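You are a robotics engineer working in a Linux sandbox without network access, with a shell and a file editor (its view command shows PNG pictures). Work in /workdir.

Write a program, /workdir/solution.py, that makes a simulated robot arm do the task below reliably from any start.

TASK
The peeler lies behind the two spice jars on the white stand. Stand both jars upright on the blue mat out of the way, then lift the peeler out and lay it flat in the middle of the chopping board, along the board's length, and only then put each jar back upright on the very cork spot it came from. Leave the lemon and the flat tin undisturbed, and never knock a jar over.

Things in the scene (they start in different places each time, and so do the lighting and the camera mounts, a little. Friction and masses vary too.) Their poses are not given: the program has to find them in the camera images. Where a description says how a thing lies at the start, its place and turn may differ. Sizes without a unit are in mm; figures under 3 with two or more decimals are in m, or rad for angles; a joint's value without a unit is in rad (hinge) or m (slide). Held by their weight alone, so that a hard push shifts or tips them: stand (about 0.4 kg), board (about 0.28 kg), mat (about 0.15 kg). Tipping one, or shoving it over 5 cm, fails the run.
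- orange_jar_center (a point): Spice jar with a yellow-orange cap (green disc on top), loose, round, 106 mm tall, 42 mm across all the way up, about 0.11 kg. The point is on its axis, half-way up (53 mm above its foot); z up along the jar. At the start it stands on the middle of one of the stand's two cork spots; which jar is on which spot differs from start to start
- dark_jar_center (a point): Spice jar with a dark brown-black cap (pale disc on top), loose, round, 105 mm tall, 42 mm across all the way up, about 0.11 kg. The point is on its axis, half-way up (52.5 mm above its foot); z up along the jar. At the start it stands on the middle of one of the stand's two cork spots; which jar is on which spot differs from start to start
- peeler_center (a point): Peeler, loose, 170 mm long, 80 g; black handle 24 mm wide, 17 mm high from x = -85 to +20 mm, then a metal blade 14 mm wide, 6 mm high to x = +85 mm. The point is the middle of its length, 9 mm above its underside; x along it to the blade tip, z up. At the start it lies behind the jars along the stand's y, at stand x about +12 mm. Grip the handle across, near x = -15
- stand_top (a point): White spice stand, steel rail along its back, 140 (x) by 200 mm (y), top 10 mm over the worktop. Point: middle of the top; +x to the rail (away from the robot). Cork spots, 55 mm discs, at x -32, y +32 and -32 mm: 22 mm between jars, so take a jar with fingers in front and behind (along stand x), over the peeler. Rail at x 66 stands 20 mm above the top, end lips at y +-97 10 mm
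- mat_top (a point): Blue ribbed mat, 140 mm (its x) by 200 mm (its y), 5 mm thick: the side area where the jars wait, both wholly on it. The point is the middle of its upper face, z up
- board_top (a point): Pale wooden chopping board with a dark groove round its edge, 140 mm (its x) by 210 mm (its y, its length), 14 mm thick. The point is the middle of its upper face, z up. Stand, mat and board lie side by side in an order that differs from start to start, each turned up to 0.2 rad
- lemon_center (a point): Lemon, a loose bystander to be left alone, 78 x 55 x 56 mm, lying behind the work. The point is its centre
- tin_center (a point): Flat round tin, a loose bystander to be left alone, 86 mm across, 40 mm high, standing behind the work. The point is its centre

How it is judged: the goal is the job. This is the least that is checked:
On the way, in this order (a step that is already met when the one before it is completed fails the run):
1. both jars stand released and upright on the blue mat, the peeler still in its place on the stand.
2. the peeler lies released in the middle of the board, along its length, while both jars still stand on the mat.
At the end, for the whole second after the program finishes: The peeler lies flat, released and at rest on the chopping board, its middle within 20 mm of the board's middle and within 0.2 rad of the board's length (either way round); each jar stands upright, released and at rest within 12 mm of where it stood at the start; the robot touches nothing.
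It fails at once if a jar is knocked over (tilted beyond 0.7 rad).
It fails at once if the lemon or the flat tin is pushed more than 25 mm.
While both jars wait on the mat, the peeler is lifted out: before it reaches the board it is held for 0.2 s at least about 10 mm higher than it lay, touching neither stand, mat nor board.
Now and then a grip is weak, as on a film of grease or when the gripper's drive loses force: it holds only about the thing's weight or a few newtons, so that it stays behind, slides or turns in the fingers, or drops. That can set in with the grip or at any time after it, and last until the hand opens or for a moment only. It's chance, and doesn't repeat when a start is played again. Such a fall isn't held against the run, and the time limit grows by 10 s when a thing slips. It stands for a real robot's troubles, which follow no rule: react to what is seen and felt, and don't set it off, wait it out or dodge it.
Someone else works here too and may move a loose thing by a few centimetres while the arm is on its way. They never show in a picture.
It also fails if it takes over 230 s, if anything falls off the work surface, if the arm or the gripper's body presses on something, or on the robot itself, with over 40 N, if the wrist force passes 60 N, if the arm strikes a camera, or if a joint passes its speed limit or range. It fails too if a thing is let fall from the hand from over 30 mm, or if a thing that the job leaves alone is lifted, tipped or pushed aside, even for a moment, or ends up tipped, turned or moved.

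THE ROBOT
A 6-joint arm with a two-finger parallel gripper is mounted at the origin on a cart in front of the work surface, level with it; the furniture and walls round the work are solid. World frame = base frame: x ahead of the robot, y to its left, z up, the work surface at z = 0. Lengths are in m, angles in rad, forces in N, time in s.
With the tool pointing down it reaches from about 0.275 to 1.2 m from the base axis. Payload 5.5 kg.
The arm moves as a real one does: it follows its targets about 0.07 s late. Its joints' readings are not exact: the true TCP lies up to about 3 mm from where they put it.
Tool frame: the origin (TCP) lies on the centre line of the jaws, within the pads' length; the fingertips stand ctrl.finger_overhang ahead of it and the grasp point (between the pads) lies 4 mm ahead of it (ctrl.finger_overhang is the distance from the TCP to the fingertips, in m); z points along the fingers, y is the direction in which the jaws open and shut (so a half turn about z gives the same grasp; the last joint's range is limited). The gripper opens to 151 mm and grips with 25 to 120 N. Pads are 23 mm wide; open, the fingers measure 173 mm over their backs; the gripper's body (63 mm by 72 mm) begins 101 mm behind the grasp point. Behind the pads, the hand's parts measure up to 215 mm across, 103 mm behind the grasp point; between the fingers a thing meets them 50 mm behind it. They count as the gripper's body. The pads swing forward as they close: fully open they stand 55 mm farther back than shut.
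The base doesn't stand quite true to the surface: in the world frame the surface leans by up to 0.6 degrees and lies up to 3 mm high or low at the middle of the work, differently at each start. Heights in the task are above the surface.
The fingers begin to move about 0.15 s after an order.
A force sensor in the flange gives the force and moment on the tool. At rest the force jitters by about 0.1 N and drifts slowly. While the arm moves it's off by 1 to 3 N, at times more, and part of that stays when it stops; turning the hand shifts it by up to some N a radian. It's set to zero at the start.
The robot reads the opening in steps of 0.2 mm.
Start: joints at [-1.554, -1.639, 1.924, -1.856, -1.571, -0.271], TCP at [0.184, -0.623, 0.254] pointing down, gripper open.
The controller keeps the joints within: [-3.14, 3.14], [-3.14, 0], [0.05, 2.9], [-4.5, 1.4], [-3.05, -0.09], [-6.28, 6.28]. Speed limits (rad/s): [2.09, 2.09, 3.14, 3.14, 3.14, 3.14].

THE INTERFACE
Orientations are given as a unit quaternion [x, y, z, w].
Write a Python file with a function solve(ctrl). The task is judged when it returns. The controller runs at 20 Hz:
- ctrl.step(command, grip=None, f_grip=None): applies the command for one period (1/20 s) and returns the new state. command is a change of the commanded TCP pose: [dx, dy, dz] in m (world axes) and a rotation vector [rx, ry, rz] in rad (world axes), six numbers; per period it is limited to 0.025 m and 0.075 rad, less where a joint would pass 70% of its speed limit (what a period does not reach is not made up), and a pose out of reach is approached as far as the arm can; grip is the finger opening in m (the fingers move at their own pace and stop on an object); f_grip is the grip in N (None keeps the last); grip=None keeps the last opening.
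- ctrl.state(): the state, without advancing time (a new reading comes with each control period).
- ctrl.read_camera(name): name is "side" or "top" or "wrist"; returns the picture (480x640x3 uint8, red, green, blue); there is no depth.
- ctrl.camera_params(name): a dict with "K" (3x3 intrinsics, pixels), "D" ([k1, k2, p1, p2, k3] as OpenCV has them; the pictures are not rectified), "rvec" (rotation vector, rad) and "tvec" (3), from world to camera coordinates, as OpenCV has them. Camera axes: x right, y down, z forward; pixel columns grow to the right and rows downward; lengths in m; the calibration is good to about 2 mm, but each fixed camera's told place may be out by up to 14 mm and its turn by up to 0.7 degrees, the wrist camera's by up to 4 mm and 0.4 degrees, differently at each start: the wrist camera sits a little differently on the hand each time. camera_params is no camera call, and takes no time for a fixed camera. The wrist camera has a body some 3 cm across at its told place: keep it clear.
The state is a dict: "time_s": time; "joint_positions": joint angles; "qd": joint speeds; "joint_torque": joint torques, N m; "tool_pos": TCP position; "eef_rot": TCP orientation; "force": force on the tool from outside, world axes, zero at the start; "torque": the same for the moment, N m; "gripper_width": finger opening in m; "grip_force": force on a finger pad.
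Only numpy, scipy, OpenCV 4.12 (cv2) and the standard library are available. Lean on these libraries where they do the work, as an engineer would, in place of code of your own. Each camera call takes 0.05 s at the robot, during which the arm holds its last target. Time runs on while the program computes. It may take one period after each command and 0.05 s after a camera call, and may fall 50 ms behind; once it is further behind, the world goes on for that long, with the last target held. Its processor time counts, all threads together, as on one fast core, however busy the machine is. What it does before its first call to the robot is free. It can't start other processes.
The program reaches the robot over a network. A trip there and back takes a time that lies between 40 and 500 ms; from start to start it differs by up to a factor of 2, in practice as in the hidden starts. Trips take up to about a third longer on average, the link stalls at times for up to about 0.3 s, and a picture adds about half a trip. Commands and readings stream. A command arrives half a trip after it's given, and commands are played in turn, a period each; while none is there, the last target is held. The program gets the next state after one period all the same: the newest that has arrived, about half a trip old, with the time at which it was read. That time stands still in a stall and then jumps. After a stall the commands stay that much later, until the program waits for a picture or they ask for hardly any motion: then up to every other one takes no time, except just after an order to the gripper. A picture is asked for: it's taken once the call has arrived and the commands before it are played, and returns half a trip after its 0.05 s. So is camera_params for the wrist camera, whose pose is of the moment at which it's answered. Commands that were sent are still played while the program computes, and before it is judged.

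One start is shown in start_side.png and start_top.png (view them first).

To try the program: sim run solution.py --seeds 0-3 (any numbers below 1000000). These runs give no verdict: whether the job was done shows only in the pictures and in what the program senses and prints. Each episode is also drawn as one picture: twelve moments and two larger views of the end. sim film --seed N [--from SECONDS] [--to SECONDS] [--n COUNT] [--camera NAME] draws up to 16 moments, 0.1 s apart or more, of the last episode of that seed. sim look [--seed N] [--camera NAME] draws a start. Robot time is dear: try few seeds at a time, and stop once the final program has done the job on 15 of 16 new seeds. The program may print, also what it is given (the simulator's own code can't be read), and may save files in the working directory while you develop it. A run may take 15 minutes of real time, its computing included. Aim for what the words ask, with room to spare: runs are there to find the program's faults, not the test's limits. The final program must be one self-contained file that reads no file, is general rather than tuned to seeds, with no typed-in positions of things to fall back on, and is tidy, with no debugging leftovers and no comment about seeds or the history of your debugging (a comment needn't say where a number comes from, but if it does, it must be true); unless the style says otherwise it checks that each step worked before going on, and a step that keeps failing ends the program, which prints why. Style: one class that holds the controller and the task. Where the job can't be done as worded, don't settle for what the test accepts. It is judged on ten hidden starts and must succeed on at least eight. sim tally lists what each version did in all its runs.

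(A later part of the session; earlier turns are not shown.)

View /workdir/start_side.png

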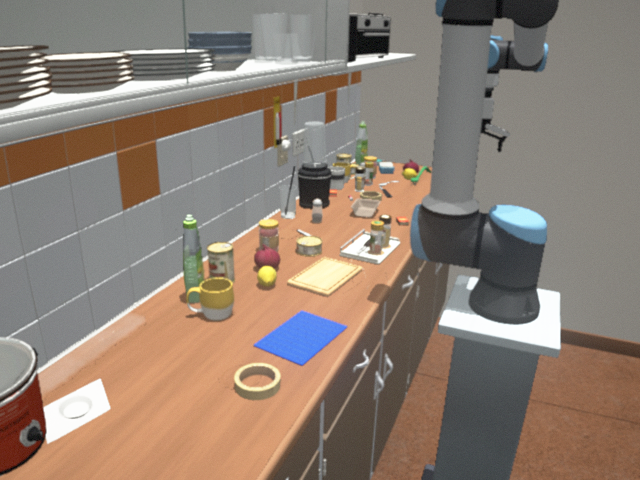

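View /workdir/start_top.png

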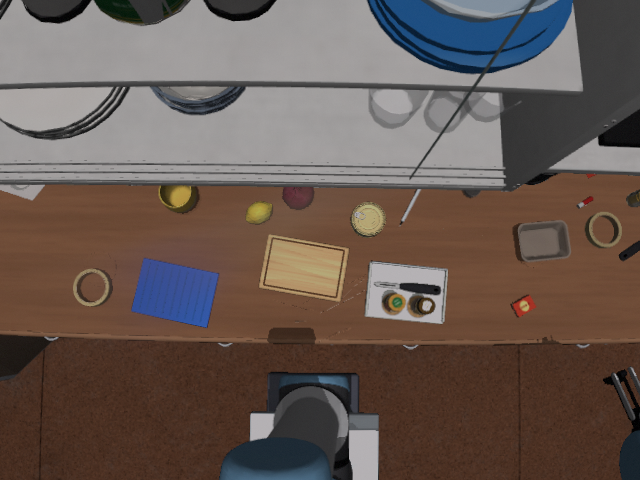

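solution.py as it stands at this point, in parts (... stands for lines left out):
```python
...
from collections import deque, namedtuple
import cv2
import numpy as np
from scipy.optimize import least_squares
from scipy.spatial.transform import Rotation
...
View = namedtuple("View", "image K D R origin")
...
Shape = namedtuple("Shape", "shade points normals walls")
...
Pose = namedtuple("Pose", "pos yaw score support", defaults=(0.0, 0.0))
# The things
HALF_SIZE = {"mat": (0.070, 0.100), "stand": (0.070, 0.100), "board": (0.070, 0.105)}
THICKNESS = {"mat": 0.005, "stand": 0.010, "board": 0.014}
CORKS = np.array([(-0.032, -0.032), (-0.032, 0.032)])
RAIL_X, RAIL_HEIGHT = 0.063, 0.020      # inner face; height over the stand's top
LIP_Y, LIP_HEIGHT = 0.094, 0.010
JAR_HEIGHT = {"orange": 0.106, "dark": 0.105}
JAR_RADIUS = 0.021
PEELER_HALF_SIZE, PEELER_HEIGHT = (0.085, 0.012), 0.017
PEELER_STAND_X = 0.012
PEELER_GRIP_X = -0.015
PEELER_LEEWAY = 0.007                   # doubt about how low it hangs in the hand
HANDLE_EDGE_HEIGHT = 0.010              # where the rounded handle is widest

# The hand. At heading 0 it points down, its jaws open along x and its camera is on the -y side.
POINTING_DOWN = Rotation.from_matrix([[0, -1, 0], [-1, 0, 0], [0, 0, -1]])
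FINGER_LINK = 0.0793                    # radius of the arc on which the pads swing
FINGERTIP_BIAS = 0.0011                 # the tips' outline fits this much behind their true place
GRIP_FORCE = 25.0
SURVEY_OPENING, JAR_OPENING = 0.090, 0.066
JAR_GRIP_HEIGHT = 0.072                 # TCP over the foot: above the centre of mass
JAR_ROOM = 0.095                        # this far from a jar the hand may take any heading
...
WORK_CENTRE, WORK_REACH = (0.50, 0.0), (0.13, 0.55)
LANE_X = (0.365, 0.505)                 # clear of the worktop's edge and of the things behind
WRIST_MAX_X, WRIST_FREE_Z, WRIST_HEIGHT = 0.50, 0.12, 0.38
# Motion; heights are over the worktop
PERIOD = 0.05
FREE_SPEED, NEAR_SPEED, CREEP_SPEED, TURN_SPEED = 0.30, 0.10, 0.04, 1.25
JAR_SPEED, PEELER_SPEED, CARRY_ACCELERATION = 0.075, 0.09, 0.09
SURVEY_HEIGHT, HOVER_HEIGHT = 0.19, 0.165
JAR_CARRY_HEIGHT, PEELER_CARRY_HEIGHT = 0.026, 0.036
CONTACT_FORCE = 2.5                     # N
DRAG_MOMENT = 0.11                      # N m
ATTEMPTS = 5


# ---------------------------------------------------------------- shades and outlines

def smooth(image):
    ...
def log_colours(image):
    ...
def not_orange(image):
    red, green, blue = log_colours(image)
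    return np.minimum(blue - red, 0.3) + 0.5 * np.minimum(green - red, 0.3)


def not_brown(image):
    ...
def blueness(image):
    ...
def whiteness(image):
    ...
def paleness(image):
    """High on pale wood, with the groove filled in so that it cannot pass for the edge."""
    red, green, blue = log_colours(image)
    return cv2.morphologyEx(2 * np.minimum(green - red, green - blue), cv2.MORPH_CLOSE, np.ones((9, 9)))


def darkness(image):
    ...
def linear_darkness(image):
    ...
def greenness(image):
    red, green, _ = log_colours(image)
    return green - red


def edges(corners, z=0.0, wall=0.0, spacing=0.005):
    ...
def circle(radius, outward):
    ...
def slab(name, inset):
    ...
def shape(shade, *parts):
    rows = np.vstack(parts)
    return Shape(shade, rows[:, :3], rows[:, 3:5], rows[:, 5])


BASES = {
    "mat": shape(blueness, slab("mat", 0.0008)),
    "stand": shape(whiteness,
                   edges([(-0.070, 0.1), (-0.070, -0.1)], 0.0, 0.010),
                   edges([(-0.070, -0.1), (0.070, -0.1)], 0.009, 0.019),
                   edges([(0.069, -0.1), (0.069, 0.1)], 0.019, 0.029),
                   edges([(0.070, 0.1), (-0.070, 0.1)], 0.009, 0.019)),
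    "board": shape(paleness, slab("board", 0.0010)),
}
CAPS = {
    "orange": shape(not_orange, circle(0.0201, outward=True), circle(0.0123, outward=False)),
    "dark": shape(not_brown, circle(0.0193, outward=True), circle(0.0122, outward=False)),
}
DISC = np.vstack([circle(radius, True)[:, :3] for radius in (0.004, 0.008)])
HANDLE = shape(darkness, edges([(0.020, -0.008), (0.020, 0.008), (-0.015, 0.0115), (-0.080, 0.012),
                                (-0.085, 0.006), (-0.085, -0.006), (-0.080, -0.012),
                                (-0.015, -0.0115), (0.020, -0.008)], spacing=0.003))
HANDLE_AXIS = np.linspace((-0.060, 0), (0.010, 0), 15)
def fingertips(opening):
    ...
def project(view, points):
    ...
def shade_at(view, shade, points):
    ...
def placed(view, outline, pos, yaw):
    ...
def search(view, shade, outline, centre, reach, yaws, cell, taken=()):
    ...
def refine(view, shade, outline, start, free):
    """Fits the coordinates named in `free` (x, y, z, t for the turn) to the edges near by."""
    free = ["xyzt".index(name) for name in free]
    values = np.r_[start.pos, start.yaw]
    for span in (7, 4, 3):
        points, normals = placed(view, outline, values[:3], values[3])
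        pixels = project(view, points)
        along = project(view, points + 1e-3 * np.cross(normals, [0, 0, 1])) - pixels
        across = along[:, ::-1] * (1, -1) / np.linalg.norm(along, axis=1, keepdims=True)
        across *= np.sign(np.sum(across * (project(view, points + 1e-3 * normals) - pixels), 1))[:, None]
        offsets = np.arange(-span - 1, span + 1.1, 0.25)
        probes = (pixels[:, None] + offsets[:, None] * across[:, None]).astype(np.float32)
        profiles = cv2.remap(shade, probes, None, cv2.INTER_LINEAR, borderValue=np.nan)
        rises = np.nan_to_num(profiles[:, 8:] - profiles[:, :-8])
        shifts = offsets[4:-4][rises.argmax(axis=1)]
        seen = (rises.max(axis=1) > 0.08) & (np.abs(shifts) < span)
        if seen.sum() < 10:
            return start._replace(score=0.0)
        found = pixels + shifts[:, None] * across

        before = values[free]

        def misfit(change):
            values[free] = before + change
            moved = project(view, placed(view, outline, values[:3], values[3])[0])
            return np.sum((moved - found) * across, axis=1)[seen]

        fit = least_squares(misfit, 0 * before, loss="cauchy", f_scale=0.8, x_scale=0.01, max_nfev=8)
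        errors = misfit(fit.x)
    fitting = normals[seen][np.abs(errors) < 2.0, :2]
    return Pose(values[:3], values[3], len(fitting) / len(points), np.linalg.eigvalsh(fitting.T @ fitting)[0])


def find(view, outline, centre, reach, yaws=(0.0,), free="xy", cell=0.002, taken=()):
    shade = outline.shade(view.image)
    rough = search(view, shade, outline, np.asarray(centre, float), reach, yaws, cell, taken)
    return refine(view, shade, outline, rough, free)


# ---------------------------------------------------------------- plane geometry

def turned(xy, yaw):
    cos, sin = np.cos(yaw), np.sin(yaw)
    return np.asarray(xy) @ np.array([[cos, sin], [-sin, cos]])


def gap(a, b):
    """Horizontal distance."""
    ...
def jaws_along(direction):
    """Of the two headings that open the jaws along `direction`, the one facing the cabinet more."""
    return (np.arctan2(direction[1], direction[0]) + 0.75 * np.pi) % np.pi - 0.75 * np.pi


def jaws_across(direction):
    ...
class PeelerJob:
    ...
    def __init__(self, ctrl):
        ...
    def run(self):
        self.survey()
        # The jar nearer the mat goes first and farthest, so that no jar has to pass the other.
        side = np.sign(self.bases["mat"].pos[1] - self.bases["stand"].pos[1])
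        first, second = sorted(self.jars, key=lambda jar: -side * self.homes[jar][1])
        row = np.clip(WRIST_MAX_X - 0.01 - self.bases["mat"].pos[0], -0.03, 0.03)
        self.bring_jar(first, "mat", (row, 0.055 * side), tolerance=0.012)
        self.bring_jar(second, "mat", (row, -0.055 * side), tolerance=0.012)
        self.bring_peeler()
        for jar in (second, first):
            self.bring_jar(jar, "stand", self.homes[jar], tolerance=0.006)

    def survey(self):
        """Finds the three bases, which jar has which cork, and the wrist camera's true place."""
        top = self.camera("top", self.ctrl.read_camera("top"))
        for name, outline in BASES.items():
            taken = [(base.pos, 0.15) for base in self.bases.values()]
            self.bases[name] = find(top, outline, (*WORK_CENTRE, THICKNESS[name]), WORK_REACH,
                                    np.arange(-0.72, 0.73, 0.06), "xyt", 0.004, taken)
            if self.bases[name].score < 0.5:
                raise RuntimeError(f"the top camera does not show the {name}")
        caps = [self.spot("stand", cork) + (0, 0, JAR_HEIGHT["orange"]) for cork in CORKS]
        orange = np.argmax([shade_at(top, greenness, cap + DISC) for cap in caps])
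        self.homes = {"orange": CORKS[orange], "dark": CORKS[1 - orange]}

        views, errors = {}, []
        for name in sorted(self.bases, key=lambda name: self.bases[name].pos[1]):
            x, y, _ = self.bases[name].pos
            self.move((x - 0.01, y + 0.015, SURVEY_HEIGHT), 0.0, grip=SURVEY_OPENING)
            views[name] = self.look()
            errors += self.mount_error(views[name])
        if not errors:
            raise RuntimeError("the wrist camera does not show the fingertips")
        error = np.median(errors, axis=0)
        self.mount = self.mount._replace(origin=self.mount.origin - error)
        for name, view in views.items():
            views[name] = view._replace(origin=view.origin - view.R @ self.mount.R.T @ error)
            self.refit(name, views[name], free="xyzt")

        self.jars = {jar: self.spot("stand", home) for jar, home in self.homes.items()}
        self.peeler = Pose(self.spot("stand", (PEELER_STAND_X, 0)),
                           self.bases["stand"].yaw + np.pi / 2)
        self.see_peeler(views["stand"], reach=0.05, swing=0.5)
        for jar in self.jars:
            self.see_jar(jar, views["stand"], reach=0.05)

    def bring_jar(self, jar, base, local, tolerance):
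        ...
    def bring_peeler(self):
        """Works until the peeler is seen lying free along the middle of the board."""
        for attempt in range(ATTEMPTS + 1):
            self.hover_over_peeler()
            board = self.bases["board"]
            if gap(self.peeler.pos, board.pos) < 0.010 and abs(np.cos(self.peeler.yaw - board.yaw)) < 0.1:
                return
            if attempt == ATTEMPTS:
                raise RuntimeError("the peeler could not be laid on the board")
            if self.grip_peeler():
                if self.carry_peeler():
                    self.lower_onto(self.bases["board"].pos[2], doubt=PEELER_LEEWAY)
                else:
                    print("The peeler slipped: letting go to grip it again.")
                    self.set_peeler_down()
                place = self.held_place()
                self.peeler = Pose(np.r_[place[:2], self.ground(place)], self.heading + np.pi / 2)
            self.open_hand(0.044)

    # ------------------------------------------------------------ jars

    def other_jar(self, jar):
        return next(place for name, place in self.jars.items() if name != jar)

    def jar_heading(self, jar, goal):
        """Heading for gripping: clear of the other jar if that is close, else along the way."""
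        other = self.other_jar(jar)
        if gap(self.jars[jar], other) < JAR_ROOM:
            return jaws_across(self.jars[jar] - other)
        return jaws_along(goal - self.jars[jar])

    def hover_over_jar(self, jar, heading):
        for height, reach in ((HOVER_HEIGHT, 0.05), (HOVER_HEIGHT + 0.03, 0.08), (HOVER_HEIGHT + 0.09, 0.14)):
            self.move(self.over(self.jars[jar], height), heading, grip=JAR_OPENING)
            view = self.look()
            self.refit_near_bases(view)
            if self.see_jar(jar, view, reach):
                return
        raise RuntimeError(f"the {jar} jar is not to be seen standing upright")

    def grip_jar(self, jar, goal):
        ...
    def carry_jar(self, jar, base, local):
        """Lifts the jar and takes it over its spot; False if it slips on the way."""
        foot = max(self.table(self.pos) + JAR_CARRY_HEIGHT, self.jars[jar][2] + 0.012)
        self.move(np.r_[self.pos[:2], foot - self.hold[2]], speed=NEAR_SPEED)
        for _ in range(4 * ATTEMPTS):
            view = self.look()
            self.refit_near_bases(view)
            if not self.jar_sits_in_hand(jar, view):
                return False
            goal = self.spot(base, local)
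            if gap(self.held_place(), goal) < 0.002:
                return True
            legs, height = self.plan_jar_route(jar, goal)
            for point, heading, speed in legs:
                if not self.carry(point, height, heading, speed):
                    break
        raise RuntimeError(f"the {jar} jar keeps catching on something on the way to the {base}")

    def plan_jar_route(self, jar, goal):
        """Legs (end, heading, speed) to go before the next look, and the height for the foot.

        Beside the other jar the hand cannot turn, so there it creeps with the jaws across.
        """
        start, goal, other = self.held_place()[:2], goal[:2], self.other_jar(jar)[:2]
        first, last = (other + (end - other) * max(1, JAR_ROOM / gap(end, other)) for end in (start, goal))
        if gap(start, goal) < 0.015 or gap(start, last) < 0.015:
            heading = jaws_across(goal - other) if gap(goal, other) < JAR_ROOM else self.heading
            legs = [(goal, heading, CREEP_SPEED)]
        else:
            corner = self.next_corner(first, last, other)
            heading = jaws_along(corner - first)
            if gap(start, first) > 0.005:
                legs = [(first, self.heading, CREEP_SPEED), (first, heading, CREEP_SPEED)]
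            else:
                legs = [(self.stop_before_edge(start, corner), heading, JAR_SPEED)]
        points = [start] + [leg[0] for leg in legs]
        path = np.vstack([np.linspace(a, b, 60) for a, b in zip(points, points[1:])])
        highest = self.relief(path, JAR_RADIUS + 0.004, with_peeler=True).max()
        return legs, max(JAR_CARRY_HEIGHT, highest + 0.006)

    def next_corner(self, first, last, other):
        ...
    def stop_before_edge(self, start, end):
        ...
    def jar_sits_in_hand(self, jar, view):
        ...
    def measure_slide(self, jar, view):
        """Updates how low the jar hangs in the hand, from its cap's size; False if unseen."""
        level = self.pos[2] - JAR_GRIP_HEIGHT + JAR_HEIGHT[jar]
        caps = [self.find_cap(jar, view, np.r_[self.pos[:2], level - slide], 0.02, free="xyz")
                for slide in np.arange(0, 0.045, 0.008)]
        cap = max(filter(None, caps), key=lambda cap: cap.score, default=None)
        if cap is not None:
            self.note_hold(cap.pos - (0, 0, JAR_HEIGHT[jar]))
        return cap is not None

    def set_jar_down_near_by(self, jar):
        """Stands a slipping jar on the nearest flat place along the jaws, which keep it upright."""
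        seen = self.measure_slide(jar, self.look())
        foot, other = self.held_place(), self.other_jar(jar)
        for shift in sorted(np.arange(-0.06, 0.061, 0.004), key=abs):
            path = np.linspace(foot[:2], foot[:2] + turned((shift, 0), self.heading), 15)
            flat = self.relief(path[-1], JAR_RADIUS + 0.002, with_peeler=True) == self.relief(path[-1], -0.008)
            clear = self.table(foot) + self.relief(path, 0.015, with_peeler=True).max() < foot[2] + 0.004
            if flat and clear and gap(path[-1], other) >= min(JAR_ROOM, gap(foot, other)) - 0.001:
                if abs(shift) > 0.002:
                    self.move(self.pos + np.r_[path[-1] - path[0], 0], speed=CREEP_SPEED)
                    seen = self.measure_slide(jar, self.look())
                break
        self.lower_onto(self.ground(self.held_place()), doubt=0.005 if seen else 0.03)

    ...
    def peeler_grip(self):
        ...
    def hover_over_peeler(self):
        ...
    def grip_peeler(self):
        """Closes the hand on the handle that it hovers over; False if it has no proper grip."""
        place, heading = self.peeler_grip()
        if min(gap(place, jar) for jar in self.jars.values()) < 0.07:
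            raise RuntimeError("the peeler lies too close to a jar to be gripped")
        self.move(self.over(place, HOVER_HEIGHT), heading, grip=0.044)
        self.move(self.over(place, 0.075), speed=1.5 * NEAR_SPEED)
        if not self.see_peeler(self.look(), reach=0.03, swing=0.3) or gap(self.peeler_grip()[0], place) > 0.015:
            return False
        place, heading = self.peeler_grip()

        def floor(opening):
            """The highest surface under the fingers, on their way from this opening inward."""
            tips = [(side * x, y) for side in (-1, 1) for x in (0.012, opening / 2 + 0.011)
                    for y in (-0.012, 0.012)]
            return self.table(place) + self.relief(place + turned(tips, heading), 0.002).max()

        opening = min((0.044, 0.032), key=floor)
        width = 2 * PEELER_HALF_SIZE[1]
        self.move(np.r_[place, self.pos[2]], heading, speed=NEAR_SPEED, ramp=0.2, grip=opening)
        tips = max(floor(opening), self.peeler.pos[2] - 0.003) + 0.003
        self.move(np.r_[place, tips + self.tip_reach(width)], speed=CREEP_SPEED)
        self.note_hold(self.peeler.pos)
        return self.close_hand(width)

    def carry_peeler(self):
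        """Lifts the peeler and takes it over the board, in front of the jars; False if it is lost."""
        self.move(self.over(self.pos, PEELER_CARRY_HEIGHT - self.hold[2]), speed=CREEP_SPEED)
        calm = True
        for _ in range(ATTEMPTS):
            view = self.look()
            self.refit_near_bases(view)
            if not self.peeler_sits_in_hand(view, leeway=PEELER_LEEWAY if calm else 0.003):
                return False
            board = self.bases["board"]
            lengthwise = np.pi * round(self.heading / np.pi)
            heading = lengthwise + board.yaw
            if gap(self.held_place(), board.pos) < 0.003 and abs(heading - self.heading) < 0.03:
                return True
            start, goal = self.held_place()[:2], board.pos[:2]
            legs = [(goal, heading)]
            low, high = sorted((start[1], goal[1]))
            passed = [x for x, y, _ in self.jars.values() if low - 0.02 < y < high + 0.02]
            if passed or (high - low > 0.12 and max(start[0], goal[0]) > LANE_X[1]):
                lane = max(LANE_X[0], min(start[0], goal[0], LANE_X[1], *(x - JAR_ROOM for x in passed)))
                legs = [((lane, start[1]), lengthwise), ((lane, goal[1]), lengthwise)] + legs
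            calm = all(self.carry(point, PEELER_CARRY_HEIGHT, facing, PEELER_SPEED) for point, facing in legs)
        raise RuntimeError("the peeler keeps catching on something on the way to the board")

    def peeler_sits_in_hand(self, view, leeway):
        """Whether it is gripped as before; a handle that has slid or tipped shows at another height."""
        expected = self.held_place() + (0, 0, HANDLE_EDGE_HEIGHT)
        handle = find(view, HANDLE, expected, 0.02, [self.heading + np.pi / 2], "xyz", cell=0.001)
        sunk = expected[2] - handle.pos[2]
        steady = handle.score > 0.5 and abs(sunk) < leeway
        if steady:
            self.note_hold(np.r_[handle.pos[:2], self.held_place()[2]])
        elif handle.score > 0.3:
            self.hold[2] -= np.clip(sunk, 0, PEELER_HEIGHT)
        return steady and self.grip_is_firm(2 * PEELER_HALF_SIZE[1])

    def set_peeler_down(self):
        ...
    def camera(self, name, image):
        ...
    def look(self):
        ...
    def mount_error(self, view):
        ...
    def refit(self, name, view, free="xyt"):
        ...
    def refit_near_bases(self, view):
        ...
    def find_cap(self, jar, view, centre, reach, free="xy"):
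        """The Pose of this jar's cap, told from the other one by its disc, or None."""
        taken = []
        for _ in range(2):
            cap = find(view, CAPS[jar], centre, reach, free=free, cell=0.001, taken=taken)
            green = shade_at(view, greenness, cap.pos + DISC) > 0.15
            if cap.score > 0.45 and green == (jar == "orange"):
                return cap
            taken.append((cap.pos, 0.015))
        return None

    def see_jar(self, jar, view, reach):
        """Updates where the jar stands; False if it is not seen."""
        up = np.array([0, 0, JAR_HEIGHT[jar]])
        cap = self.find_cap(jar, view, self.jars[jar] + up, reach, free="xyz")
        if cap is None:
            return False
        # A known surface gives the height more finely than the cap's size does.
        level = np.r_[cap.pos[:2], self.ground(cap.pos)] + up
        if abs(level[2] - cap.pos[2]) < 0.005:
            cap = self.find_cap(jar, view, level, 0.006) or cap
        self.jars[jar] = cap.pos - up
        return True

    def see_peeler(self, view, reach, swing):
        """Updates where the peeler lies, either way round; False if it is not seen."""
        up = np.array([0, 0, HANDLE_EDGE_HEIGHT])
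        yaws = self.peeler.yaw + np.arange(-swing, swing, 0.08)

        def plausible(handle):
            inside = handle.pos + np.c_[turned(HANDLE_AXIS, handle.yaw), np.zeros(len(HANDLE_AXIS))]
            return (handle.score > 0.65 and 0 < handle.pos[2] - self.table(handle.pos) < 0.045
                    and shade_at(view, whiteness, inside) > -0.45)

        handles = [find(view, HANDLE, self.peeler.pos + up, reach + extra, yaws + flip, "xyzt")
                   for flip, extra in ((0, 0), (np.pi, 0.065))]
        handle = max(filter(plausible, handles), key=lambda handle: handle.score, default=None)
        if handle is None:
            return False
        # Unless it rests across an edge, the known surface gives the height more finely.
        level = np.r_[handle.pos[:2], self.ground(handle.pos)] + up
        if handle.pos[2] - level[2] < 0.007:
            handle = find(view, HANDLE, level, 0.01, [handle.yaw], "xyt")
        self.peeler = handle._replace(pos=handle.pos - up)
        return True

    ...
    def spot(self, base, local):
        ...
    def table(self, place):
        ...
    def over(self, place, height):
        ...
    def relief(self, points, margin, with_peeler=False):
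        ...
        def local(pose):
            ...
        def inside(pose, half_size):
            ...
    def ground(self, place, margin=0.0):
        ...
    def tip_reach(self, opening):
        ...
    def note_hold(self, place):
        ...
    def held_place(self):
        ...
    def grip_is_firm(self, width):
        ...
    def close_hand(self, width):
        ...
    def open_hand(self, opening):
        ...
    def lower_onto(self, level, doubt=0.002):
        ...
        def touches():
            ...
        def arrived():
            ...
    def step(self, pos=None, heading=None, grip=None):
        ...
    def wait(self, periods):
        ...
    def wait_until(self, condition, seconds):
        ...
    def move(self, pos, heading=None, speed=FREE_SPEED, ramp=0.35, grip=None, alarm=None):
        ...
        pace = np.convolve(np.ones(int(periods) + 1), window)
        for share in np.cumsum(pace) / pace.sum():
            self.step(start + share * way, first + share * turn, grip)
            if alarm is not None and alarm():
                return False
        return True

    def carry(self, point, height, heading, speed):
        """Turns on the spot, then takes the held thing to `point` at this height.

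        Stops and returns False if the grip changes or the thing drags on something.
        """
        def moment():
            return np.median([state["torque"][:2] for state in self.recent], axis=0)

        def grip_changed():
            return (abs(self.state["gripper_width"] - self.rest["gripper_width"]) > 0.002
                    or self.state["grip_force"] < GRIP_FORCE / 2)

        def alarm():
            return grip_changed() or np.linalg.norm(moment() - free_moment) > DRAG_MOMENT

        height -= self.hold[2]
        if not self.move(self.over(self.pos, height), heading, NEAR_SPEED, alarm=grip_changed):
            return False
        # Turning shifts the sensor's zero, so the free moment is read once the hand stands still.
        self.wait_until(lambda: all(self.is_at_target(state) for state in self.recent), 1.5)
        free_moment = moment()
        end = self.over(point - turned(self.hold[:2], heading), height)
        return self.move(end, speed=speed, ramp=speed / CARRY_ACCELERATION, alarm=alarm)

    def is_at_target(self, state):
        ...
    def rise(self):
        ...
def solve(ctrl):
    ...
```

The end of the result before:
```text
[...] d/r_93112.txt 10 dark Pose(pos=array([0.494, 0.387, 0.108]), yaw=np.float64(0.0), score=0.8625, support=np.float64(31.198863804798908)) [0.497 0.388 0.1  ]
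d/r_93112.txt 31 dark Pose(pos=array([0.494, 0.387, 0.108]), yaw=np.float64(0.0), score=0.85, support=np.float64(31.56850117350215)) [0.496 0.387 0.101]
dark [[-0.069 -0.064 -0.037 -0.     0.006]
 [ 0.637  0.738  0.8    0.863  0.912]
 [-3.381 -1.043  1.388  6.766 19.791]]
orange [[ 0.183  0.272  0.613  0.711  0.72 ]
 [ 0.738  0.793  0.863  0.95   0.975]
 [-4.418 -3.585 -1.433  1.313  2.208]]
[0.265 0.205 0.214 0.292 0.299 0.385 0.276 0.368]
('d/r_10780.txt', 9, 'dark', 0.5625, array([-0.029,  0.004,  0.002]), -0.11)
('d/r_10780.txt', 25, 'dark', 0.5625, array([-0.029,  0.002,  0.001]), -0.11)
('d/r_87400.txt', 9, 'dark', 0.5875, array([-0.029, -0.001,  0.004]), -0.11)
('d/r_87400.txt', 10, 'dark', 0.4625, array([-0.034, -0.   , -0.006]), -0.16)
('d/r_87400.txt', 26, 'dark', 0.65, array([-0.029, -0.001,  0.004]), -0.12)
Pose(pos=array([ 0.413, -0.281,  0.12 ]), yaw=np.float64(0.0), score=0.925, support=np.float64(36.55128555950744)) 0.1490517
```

```bash
cd /workdir; python3 - <<'E'
s=open('solution.py').read()
def rep(a,b,n=1):
    global s
    assert s.count(a)==n,(a,s.count(a)); s=s.replace(a,b)
rep('''    red, green, _ = log_colours(image)
    return green - red''','''    red, green, blue = log_colours(image)
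    return green - (red + blue) / 2''')
a=s.index('        taken = []\n        for _ in range(2)');b=s.index('    def see_jar')
s=s[:a]+'''        def plausible(cap):
            green = shade_at(view, greenness, cap.pos + DISC) > 0.14
            return cap.score > 0.5 and green == (jar == "orange")

        caps = [find(view, CAPS[jar], centre, reach, free=free, cell=0.001)]
        if reach > 0.02:
            caps.append(find(view, CAPS[jar], centre, reach, free=free, cell=0.001,
                             taken=[(caps[0].pos, 0.015)]))
        return best_of(filter(plausible, caps))

'''+s[b:]
rep('''

# ---------------------------------------------------------------- plane geometry''','''

def best_of(poses):
    return max(poses, key=lambda pose: pose.score, default=None)


# ---------------------------------------------------------------- plane geometry''')
rep("max(filter(None, caps), key=lambda cap: cap.score, default=None)","best_of(filter(None, caps))")
rep("max(filter(plausible, handles), key=lambda handle: handle.score, default=None)","best_of(filter(plausible, handles))")
rep("abs(level[2] - cap.pos[2]) < 0.005","abs(level[2] - cap.pos[2]) < 0.007")
rep('slab("board", 0.0010)','slab("board", 0.0011)')
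rep("        found = pixels + shifts[:, None] * across\n\n","        found = pixels + shifts[:, None] * across\n")
open('solution.py','w').write(s)
E
python3 t8.py | grep -A3 -E "^(dark|orange|Pose.*0.925)"
```

```text
dark [[-0.002  0.003  0.036  0.049  0.051]
 [ 0.637  0.738  0.8    0.863  0.912]
 [-3.381 -1.043  1.388  6.766 19.791]]
orange [[ 0.25   0.336  0.555  0.609  0.634]
 [ 0.738  0.793  0.863  0.95   0.975]
 [-4.418 -3.585 -1.433  1.313  2.208]]
[0.313 0.265 0.169 0.299 0.41  0.37  0.275 0.364]
--
Pose(pos=array([ 0.413, -0.281,  0.12 ]), yaw=np.float64(0.0), score=0.925, support=np.float64(36.55128555950744)) 0.24100013
```

```bash
cd /workdir; python3 - <<'E'
s=open('solution.py').read()
def rep(a,b,n=1):
    global s
    assert s.count(a)==n,(a,s.count(a)); s=s.replace(a,b)
rep('''        for height, reach in ((HOVER_HEIGHT, 0.05), (HOVER_HEIGHT + 0.03, 0.08), (HOVER_HEIGHT + 0.09, 0.14)):
            self.move(self.over(self.jars[jar], height), heading, grip=JAR_OPENING)
            view = self.look()
            self.refit_near_bases(view)
''','''        """Finds the jar from above, backing off for a wider view if need be."""
        for higher, reach in ((0.0, 0.05), (0.03, 0.08), (0.09, 0.14)):
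            self.move(self.over(self.jars[jar], HOVER_HEIGHT + higher), heading, grip=JAR_OPENING)
            view = self.look()
            self.refit_near_bases(view)
            if gap(self.pos, self.jars[OTHER_JAR[jar]]) < 0.13:
                self.see_jar(OTHER_JAR[jar], view, reach=0.04, least_score=0.75)
''')
rep('''    def other_jar(self, jar):
        return next(place for name, place in self.jars.items() if name != jar)

''','')
s=s.replace("self.other_jar(jar)","self.jars[OTHER_JAR[jar]]")
rep('JAR_RADIUS = 0.021\n','JAR_RADIUS = 0.021\nOTHER_JAR = {"orange": "dark", "dark": "orange"}\n')
rep("def see_jar(self, jar, view, reach):","def see_jar(self, jar, view, reach, least_score=0.0):")
rep('''free="xyz")
        if cap is None:''','''free="xyz")
        if cap is None or cap.score < least_score:''')
rep("the one facing the cabinet more.","the one with the camera nearer the robot.")
rep('"""Of the two headings that open the jaws along `direction`, the one with the camera nearer the robot."""','"""The heading, within a quarter turn of -45 degrees, that opens the jaws along `direction`."""')
rep('''self.homes[jar], tolerance=0.006)
''','''self.homes[jar], tolerance=0.006)
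        for jar, home in self.homes.items():
            error = 1000 * gap(self.jars[jar], self.spot("stand", home))
            print(f"The {jar} jar stands {error:.1f} mm from the middle of its cork spot.")
        print(f"Done after {self.state['time_s']:.0f} s.")
''')
rep('''            if gap(self.peeler.pos, board.pos) < 0.010 and abs(np.cos(self.peeler.yaw - board.yaw)) < 0.1:
                return
''','''            error, skew = gap(self.peeler.pos, board.pos), abs(np.cos(self.peeler.yaw - board.yaw))
            if error < 0.010 and skew < 0.1:
                print(f"The peeler lies {1000 * error:.1f} mm and {skew:.2f} rad off the board's middle.")
                return
''')
rep('''        if not self.see_peeler(self.look(), reach=0.03, swing=0.3) or gap(self.peeler_grip()[0], place) > 0.015:
''','''        seen = self.see_peeler(self.look(), reach=0.03, swing=0.3)
        if not seen or gap(self.peeler_grip()[0], place) > 0.015:
''')
rep('''            flat = self.relief(path[-1], JAR_RADIUS + 0.002, with_peeler=True) == self.relief(path[-1], -0.008)
''','''            end = path[-1]
            flat = self.relief(end, JAR_RADIUS + 0.002, with_peeler=True) == self.relief(end, -0.008)
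''')
rep("gap(path[-1], other) >=","gap(end, other) >=");rep("np.r_[path[-1] - path[0], 0]","np.r_[end - foot[:2], 0]")
rep('''        self.peeler = Pose(self.spot("stand", (PEELER_STAND_X, 0)),
                           self.bases["stand"].yaw + np.pi / 2)''','''        self.peeler = Pose(self.spot("stand", (PEELER_STAND_X, 0)), self.bases["stand"].yaw + np.pi / 2)''')
rep('''        self.jars = {jar: self.spot(''','''        # Where jars and peeler belong on the stand is where the search for them begins.
        self.jars = {jar: self.spot(''')
rep('''reach + extra, yaws + flip, "xyzt")
''','''reach + extra, yaws + flip, "xyzt")
''')
rep('''        handles = [find(view, HANDLE''','''        # Turned end for end about its handle, the peeler's middle lies 65 mm farther off.
        handles = [find(view, HANDLE''')
open('solution.py','w').write(s)
E
awk 'length>110' solution.py; python3 -m pyflakes solution.py 2>&1 | head; rm d/r_*; cat solution.py devtail.py > dev.py; sim run dev.py --seeds 14,16 | grep -v drawn; grep -E " carry \[|measure|sits.*False|see_.*False|close_hand.*False" d/r_*.txt | cut -c1-180
```

```text
seed 14: ran (122.77 s, 4.14 s of it while the program computed)
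  peaks (forces smoothed over 0.04 s; joint_speed as a share of its limit): {'wrist_N': 14.12, 'joint_speed': 0.49}
  printed:
    The peeler lies 0.6 mm and 0.01 rad off the board's middle.
    The orange jar stands 2.1 mm from the middle of its cork spot.
    The dark jar stands 1.4 mm from the middle of its cork spot.
    Done after 121 s.
    d/r_86209 order ['board', 'stand', 'mat'] alarms 0 looks 35
    jar err mm [2.1, 1.4] peeler 0.6 0.006
seed 16: ran (152.37 s, 4.59 s of it while the program computed)
  peaks (forces smoothed over 0.04 s; joint_speed as a share of its limit): {'wrist_N': 14.17, 'joint_speed': 0.55}; upsets: ['mat was moved 20 mm at 6.5 s']
  printed:
    The peeler lies 1.7 mm and 0.01 rad off the board's middle.
    The orange jar stands 2.3 mm from the middle of its cork spot.
    The dark jar stands 2.1 mm from the middle of its cork spot.
    Done after 151 s.
    d/r_82652 order ['stand', 'board', 'mat'] alarms 1 looks 40
    jar err mm [2.3, 2.1] peeler 3.0 0.016
2 run
d/r_82652.txt:  95.2 v24 carry [] False (([0.4963, 0.2636, 0.0978]), (-1.55))
d/r_82652.txt: 150.6 v39 see_jar ['dark'] False [ 0.3955 -0.3482  0.0113]
```

```bash
cd /workdir; sim run solution.py --seeds 100-107
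```

```text
seed 100: ran (128.07 s, 3.9 s of it while the program computed)
  peaks (forces smoothed over 0.04 s; joint_speed as a share of its limit): {'wrist_N': 7.97, 'joint_speed': 0.57}
  printed:
    The peeler lies 0.9 mm and 0.00 rad off the board's middle.
    The orange jar stands 2.7 mm from the middle of its cork spot.
    The dark jar stands 0.8 mm from the middle of its cork spot.
    Done after 126 s.
seed 101: ran (172.78 s, 4.86 s of it while the program computed)
  peaks (forces smoothed over 0.04 s; joint_speed as a share of its limit): {'wrist_N': 14.39, 'joint_speed': 0.51}
  printed:
    The peeler slipped: letting go to grip it again.
    The peeler lies 1.4 mm and 0.02 rad off the board's middle.
    The orange jar stands 2.9 mm from the middle of its cork spot.
    The dark jar stands 1.7 mm from the middle of its cork spot.
    Done after 171 s.
seed 102: ran (114.62 s, 4.17 s of it while the program computed)
  peaks (forces smoothed over 0.04 s; joint_speed as a share of its limit): {'wrist_N': 12.88, 'joint_speed': 0.52}; upsets: ['mat was moved 26 mm at 6.0 s']
  printed:
    The peeler lies 0.6 mm and 0.01 rad off the board's middle.
    The orange jar stands 2.4 mm from the middle of its cork spot.
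    The dark jar stands 1.3 mm from the middle of its cork spot.
    Done after 113 s.
seed 103: ran (138.53 s, 4.03 s of it while the program computed)
  peaks (forces smoothed over 0.04 s; joint_speed as a share of its limit): {'wrist_N': 14.66, 'joint_speed': 0.47}; upsets: ['mat was moved 18 mm at 4.8 s']
  printed:
    The peeler lies 1.1 mm and 0.00 rad off the board's middle.
    The orange jar stands 1.9 mm from the middle of its cork spot.
    The dark jar stands 1.3 mm from the middle of its cork spot.
    Done after 137 s.
seed 104: ran (147.53 s, 4.52 s of it while the program computed)
  peaks (forces smoothed over 0.04 s; joint_speed as a share of its limit): {'wrist_N': 9.47, 'joint_speed': 0.53}
  printed:
    The peeler slipped: letting go to grip it again.
    The peeler lies 1.8 mm and 0.01 rad off the board's middle.
    The orange jar stands 1.7 mm from the middle of its cork spot.
    The dark jar stands 1.5 mm from the middle of its cork spot.
    Done after 146 s.
seed 105: ran (114.67 s, 3.88 s of it while the program computed)
  peaks (forces smoothed over 0.04 s; joint_speed as a share of its limit): {'wrist_N': 12.47, 'joint_speed': 0.39}; upsets: ['mat was moved 29 mm at 2.7 s']
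  printed:
    The peeler lies 0.4 mm and 0.00 rad off the board's middle.
    The orange jar stands 0.6 mm from the middle of its cork spot.
    The dark jar stands 1.4 mm from the middle of its cork spot.
    Done after 113 s.
seed 106: ran (123.01 s, 4.02 s of it while the program computed)
  peaks (forces smoothed over 0.04 s; joint_speed as a share of its limit): {'wrist_N': 9.78, 'joint_speed': 0.5}
  printed:
    The peeler lies 0.3 mm and 0.01 rad off the board's middle.
    The orange jar stands 1.4 mm from the middle of its cork spot.
    The dark jar stands 3.2 mm from the middle of its cork spot.
    Done after 121 s.
seed 107: ran (157.67 s, 5.02 s of it while the program computed)
  peaks (forces smoothed over 0.04 s; joint_speed as a share of its limit): {'wrist_N': 15.88, 'joint_speed': 0.54}
  printed:
    The peeler lies 1.5 mm and 0.00 rad off the board's middle.
    The orange jar stands 2.2 mm from the middle of its cork spot.
    The dark jar stands 1.9 mm from the middle of its cork spot.
    Done after 156 s.
seed 100 drawn, picture: /workdir/pics/film_40_100.png
seed 101 drawn, picture: /workdir/pics/film_40_101.png
seed 102 drawn, picture: /workdir/pics/film_40_102.png
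seed 103 drawn, picture: /workdir/pics/film_40_103.png
seed 104 drawn, picture: /workdir/pics/film_40_104.png
seed 105 drawn, picture: /workdir/pics/film_40_105.png
seed 106 drawn, picture: /workdir/pics/film_40_106.png
seed 107 drawn, picture: /workdir/pics/film_40_107.png
8 run
```

```bash
cd /workdir; sim film --seed 104 --from 62 --to 100 --n 16 --camera wrist; rm d/r_*; sim run dev.py --seeds 101,104 | grep -v drawn; grep -E " carry \[|peeler|handle" d/r_*.txt | cut -c1-180
```

```text
picture: /workdir/pics/part_0_104.png
seed 101: ran (173.51 s, 5.22 s of it while the program computed)
  peaks (forces smoothed over 0.04 s; joint_speed as a share of its limit): {'wrist_N': 14.15, 'joint_speed': 0.51}
  printed:
    The peeler slipped: letting go to grip it again.
    The peeler lies 1.5 mm and 0.02 rad off the board's middle.
    The orange jar stands 2.8 mm from the middle of its cork spot.
    The dark jar stands 1.8 mm from the middle of its cork spot.
    Done after 172 s.
    d/r_51278 order ['stand', 'board', 'mat'] alarms 1 looks 45
    jar err mm [2.8, 1.8] peeler 2.4 -0.025
seed 104: ran (149.76 s, 4.56 s of it while the program computed)
  peaks (forces smoothed over 0.04 s; joint_speed as a share of its limit): {'wrist_N': 15.0, 'joint_speed': 0.53}
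  printed:
    The peeler slipped: letting go to grip it again.
    The peeler lies 0.6 mm and 0.00 rad off the board's middle.
    The orange jar stands 1.8 mm from the middle of its cork spot.
    The dark jar stands 1.5 mm from the middle of its cork spot.
    Done after 148 s.
    d/r_21896 order ['board', 'mat', 'stand'] alarms 1 looks 39
    jar err mm [1.8, 1.5] peeler 0.6 -0.005
2 run
d/r_21896.txt:   8.5 v2 see_peeler [] True Pose(pos=([0.4775, 0.3747, 0.0093]), yaw=(1.728466238314453), score=1.0, support=(12.781210765182367))
d/r_21896.txt:  60.0 v17 see_peeler [] True Pose(pos=([0.4779, 0.3748, 0.0093]), yaw=(1.7307849801284256), score=0.9759036144578314, support=(11.771139162860694))
d/r_21896.txt:  62.0 v18 see_peeler [] True Pose(pos=([0.4781, 0.3747, 0.0093]), yaw=(1.7291776705956403), score=0.927710843373494, support=(7.771150267226361))
d/r_21896.txt:  64.6 v18 grip_peeler [] True 
d/r_21896.txt:  66.4 handle in hand [ 0.     -0.0003  0.0026] 0.61
d/r_21896.txt:  66.4 v19 peeler_sits_in_hand [] True [-0.      0.0147 -0.0241]
d/r_21896.txt:  68.8 v19 carry [] False (([0.416 , 0.3598, 0.0593]), (-0.0))
d/r_21896.txt:  69.7 handle in hand [ 0.     -0.0002  0.003 ] 0.58
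d/r_21896.txt:  69.7 v20 peeler_sits_in_hand [] False [-0.      0.0147 -0.0241]
d/r_21896.txt:  69.7 v20 carry_peeler [] False 
d/r_21896.txt:  78.0 v21 see_peeler [] True Pose(pos=([0.4164, 0.3751, 0.0093]), yaw=(1.56531527214804), score=0.9759036144578314, support=(12.760701983724966))
d/r_21896.txt:  80.0 v22 see_peeler [] True Pose(pos=([0.4164, 0.3751, 0.0093]), yaw=(1.5691005492239667), score=0.9397590361445783, support=(7.781210765182348))
d/r_21896.txt:  82.7 v22 grip_peeler [] True 
d/r_21896.txt:  84.5 handle in hand [ 0.0001 -0.0006  0.0034] 0.66
d/r_21896.txt:  84.5 v23 peeler_sits_in_hand [] True [ 0.0001  0.0144 -0.0241]
d/r_21896.txt:  97.0 handle in hand [-0.0001  0.      0.0036] 0.7
d/r_21896.txt:  97.0 v24 peeler_sits_in_hand [] True [-0.      0.0144 -0.0241]
d/r_21896.txt:  97.0 v24 carry_peeler [] True 
d/r_21896.txt: 105.3 v25 see_peeler [] True Pose(pos=([ 0.4867, -0.2005,  0.0104]), yaw=(1.5411742396811008), score=0.9879518072289156, support=(12.771136140914232))
d/r_21896.txt: 105.3 v25 bring_peeler [] None 
d/r_51278.txt:   7.6 v2 see_peeler [] True Pose(pos=([ 0.4386, -0.2812,  0.0045]), yaw=(1.595476443441703), score=0.9759036144578314, support=(12.760701983724942))
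d/r_51278.txt:  72.4 v19 see_peeler [] True Pose(pos=([ 0.4389, -0.281 ,  0.0045]), yaw=(1.589604710177295), score=0.9759036144578314, support=(11.771139162860726))
d/r_51278.txt:  74.2 v20 see_peeler [] True Pose(pos=([ 0.4389, -0.2815,  0.0045]), yaw=(1.5940109284547603), score=0.9036144578313253, support=(7.751343031352446))
d/r_51278.txt:  76.8 v20 grip_peeler [] True 
d/r_51278.txt:  78.5 handle in hand [ 0.0001 -0.0001  0.0023] 0.73
d/r_51278.txt:  78.5 v21 peeler_sits_in_hand [] True [ 0.0001  0.0149 -0.0241]
d/r_51278.txt:  82.2 v21 carry [] False (([ 0.4654, -0.0902,  0.0545]), (-0.05))
d/r_51278.txt:  82.9 handle in hand [-0.     -0.0004  0.0033] 0.76
d/r_51278.txt:  82.9 v22 peeler_sits_in_hand [] False [ 0.0001  0.0149 -0.0241]
d/r_51278.txt:  82.9 v22 carry_peeler [] False 
d/r_51278.txt:  93.3 v23 see_peeler [] True Pose(pos=([ 0.4662, -0.0749, -0.0056]), yaw=(1.515155576122392), score=0.9397590361445783, support=(7.781210765182351))
d/r_51278.txt:  95.3 v24 see_peeler [] True Pose(pos=([ 0.4662, -0.0751, -0.0056]), yaw=(1.5137520787308731), score=0.9397590361445783, support=(7.781210765182361))
d/r_51278.txt:  98.0 v24 grip_peeler [] True 
d/r_51278.txt: 100.0 handle in hand [-0.     -0.0006  0.0038] 0.77
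d/r_51278.txt: 100.0 v25 peeler_sits_in_hand [] True [ 0.      0.0144 -0.0241]
d/r_51278.txt: 103.6 handle in hand [0.     0.0005 0.0013] 0.77
d/r_51278.txt: 103.6 v26 peeler_sits_in_hand [] True [-0.      0.0149 -0.0241]
d/r_51278.txt: 103.6 v26 carry_peeler [] True 
d/r_51278.txt: 111.6 v27 see_peeler [] True Pose(pos=([0.4818, 0.0561, 0.0083]), yaw=(1.5470986615317954), score=0.963855421686747, support=(12.749888915884362))
d/r_51278.txt: 111.6 v27 bring_peeler [] None
```

```bash
cd /workdir; python3 - <<'E'
s=open('solution.py').read()
def rep(a,b,n=1):
    global s
    assert s.count(a)==n,(a,s.count(a)); s=s.replace(a,b)
rep("DRAG_MOMENT = 0.11                      # N m","JAR_DRAG, PEELER_DRAG = 0.11, 0.22      # N m at the flange")
rep("def carry(self, point, height, heading, speed):","def carry(self, point, height, heading, speed, drag):")
rep("> DRAG_MOMENT","> drag")
rep("self.carry(point, height, heading, speed):","self.carry(point, height, heading, speed, JAR_DRAG):")
rep('''facing, PEELER_SPEED) for point, facing in legs)''','''facing, PEELER_SPEED, PEELER_DRAG)
                       for point, facing in legs)''')
rep("if calm else 0.003","if calm else 0.004")
rep("sunk = expected[2] - handle.pos[2]","sunk = expected[2] + HELD_HANDLE_BIAS - handle.pos[2]")
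rep("steady = handle.score > 0.5","steady = handle.score > 0.4")
rep("# where the rounded handle is widest\n","# where the rounded handle is widest\nHELD_HANDLE_BIAS = 0.002                # between the fingers its outline fits this much too high\n")
open('solution.py','w').write(s)
E
sim run solution.py --seeds 200-207 | grep -v drawn
```

```text
seed 200: ran (136.93 s, 4.0 s of it while the program computed)
  peaks (forces smoothed over 0.04 s; joint_speed as a share of its limit): {'wrist_N': 14.5, 'joint_speed': 0.45}
  printed:
    The peeler lies 0.5 mm and 0.00 rad off the board's middle.
    The orange jar stands 1.2 mm from the middle of its cork spot.
    The dark jar stands 0.8 mm from the middle of its cork spot.
    Done after 135 s.
seed 201: ran (115.99 s, 3.84 s of it while the program computed)
  peaks (forces smoothed over 0.04 s; joint_speed as a share of its limit): {'wrist_N': 13.49, 'joint_speed': 0.51}
  printed:
    The peeler lies 2.1 mm and 0.00 rad off the board's middle.
    The orange jar stands 0.7 mm from the middle of its cork spot.
    The dark jar stands 1.4 mm from the middle of its cork spot.
    Done after 114 s.
seed 202: ran (119.61 s, 4.06 s of it while the program computed)
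  peaks (forces smoothed over 0.04 s; joint_speed as a share of its limit): {'wrist_N': 15.08, 'joint_speed': 0.48}
  printed:
    The peeler lies 0.8 mm and 0.00 rad off the board's middle.
    The orange jar stands 2.2 mm from the middle of its cork spot.
    The dark jar stands 2.3 mm from the middle of its cork spot.
    Done after 118 s.
seed 203: ran (115.95 s, 4.06 s of it while the program computed)
  peaks (forces smoothed over 0.04 s; joint_speed as a share of its limit): {'wrist_N': 13.69, 'joint_speed': 0.49}; upsets: ['mat was moved 23 mm at 7.0 s']
  printed:
    The peeler lies 1.0 mm and 0.00 rad off the board's middle.
    The orange jar stands 1.3 mm from the middle of its cork spot.
    The dark jar stands 2.1 mm from the middle of its cork spot.
    Done after 114 s.
seed 204: ran (75.06 s, 2.93 s of it while the program computed)
  peaks (forces smoothed over 0.04 s; joint_speed as a share of its limit): {'wrist_N': 12.68, 'joint_speed': 0.39}
  printed:
    The dark jar slipped: setting it down to grip it again.
    The dark jar slipped: setting it down to grip it again.
    The dark jar slipped: setting it down to grip it again.
    The dark jar slipped: setting it down to grip it again.
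    The dark jar slipped: setting it down to grip it again.
    Stopped: the dark jar could not be brought to the mat.
seed 205: ran (119.03 s, 4.08 s of it while the program computed)
  peaks (forces smoothed over 0.04 s; joint_speed as a share of its limit): {'wrist_N': 13.14, 'joint_speed': 0.5}; upsets: ['mat was moved 21 mm at 4.8 s']
  printed:
    The peeler lies 0.6 mm and 0.00 rad off the board's middle.
    The orange jar stands 1.6 mm from the middle of its cork spot.
    The dark jar stands 1.4 mm from the middle of its cork spot.
    Done after 117 s.
seed 206: ran (118.52 s, 3.73 s of it while the program computed)
  peaks (forces smoothed over 0.04 s; joint_speed as a share of its limit): {'wrist_N': 10.69, 'joint_speed': 0.39}; upsets: ['mat was moved 22 mm at 3.0 s']
  printed:
    The peeler lies 0.5 mm and 0.00 rad off the board's middle.
    The orange jar stands 1.1 mm from the middle of its cork spot.
    The dark jar stands 1.3 mm from the middle of its cork spot.
    Done after 117 s.
seed 207: ran (164.13 s, 4.51 s of it while the program computed)
  peaks (forces smoothed over 0.04 s; joint_speed as a share of its limit): {'wrist_N': 11.39, 'joint_speed': 0.52}; upsets: ['mat was moved 16 mm at 6.8 s']
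  printed:
    The peeler lies 0.3 mm and 0.00 rad off the board's middle.
    The orange jar stands 2.6 mm from the middle of its cork spot.
    The dark jar stands 1.7 mm from the middle of its cork spot.
    Done after 162 s.
8 run
```

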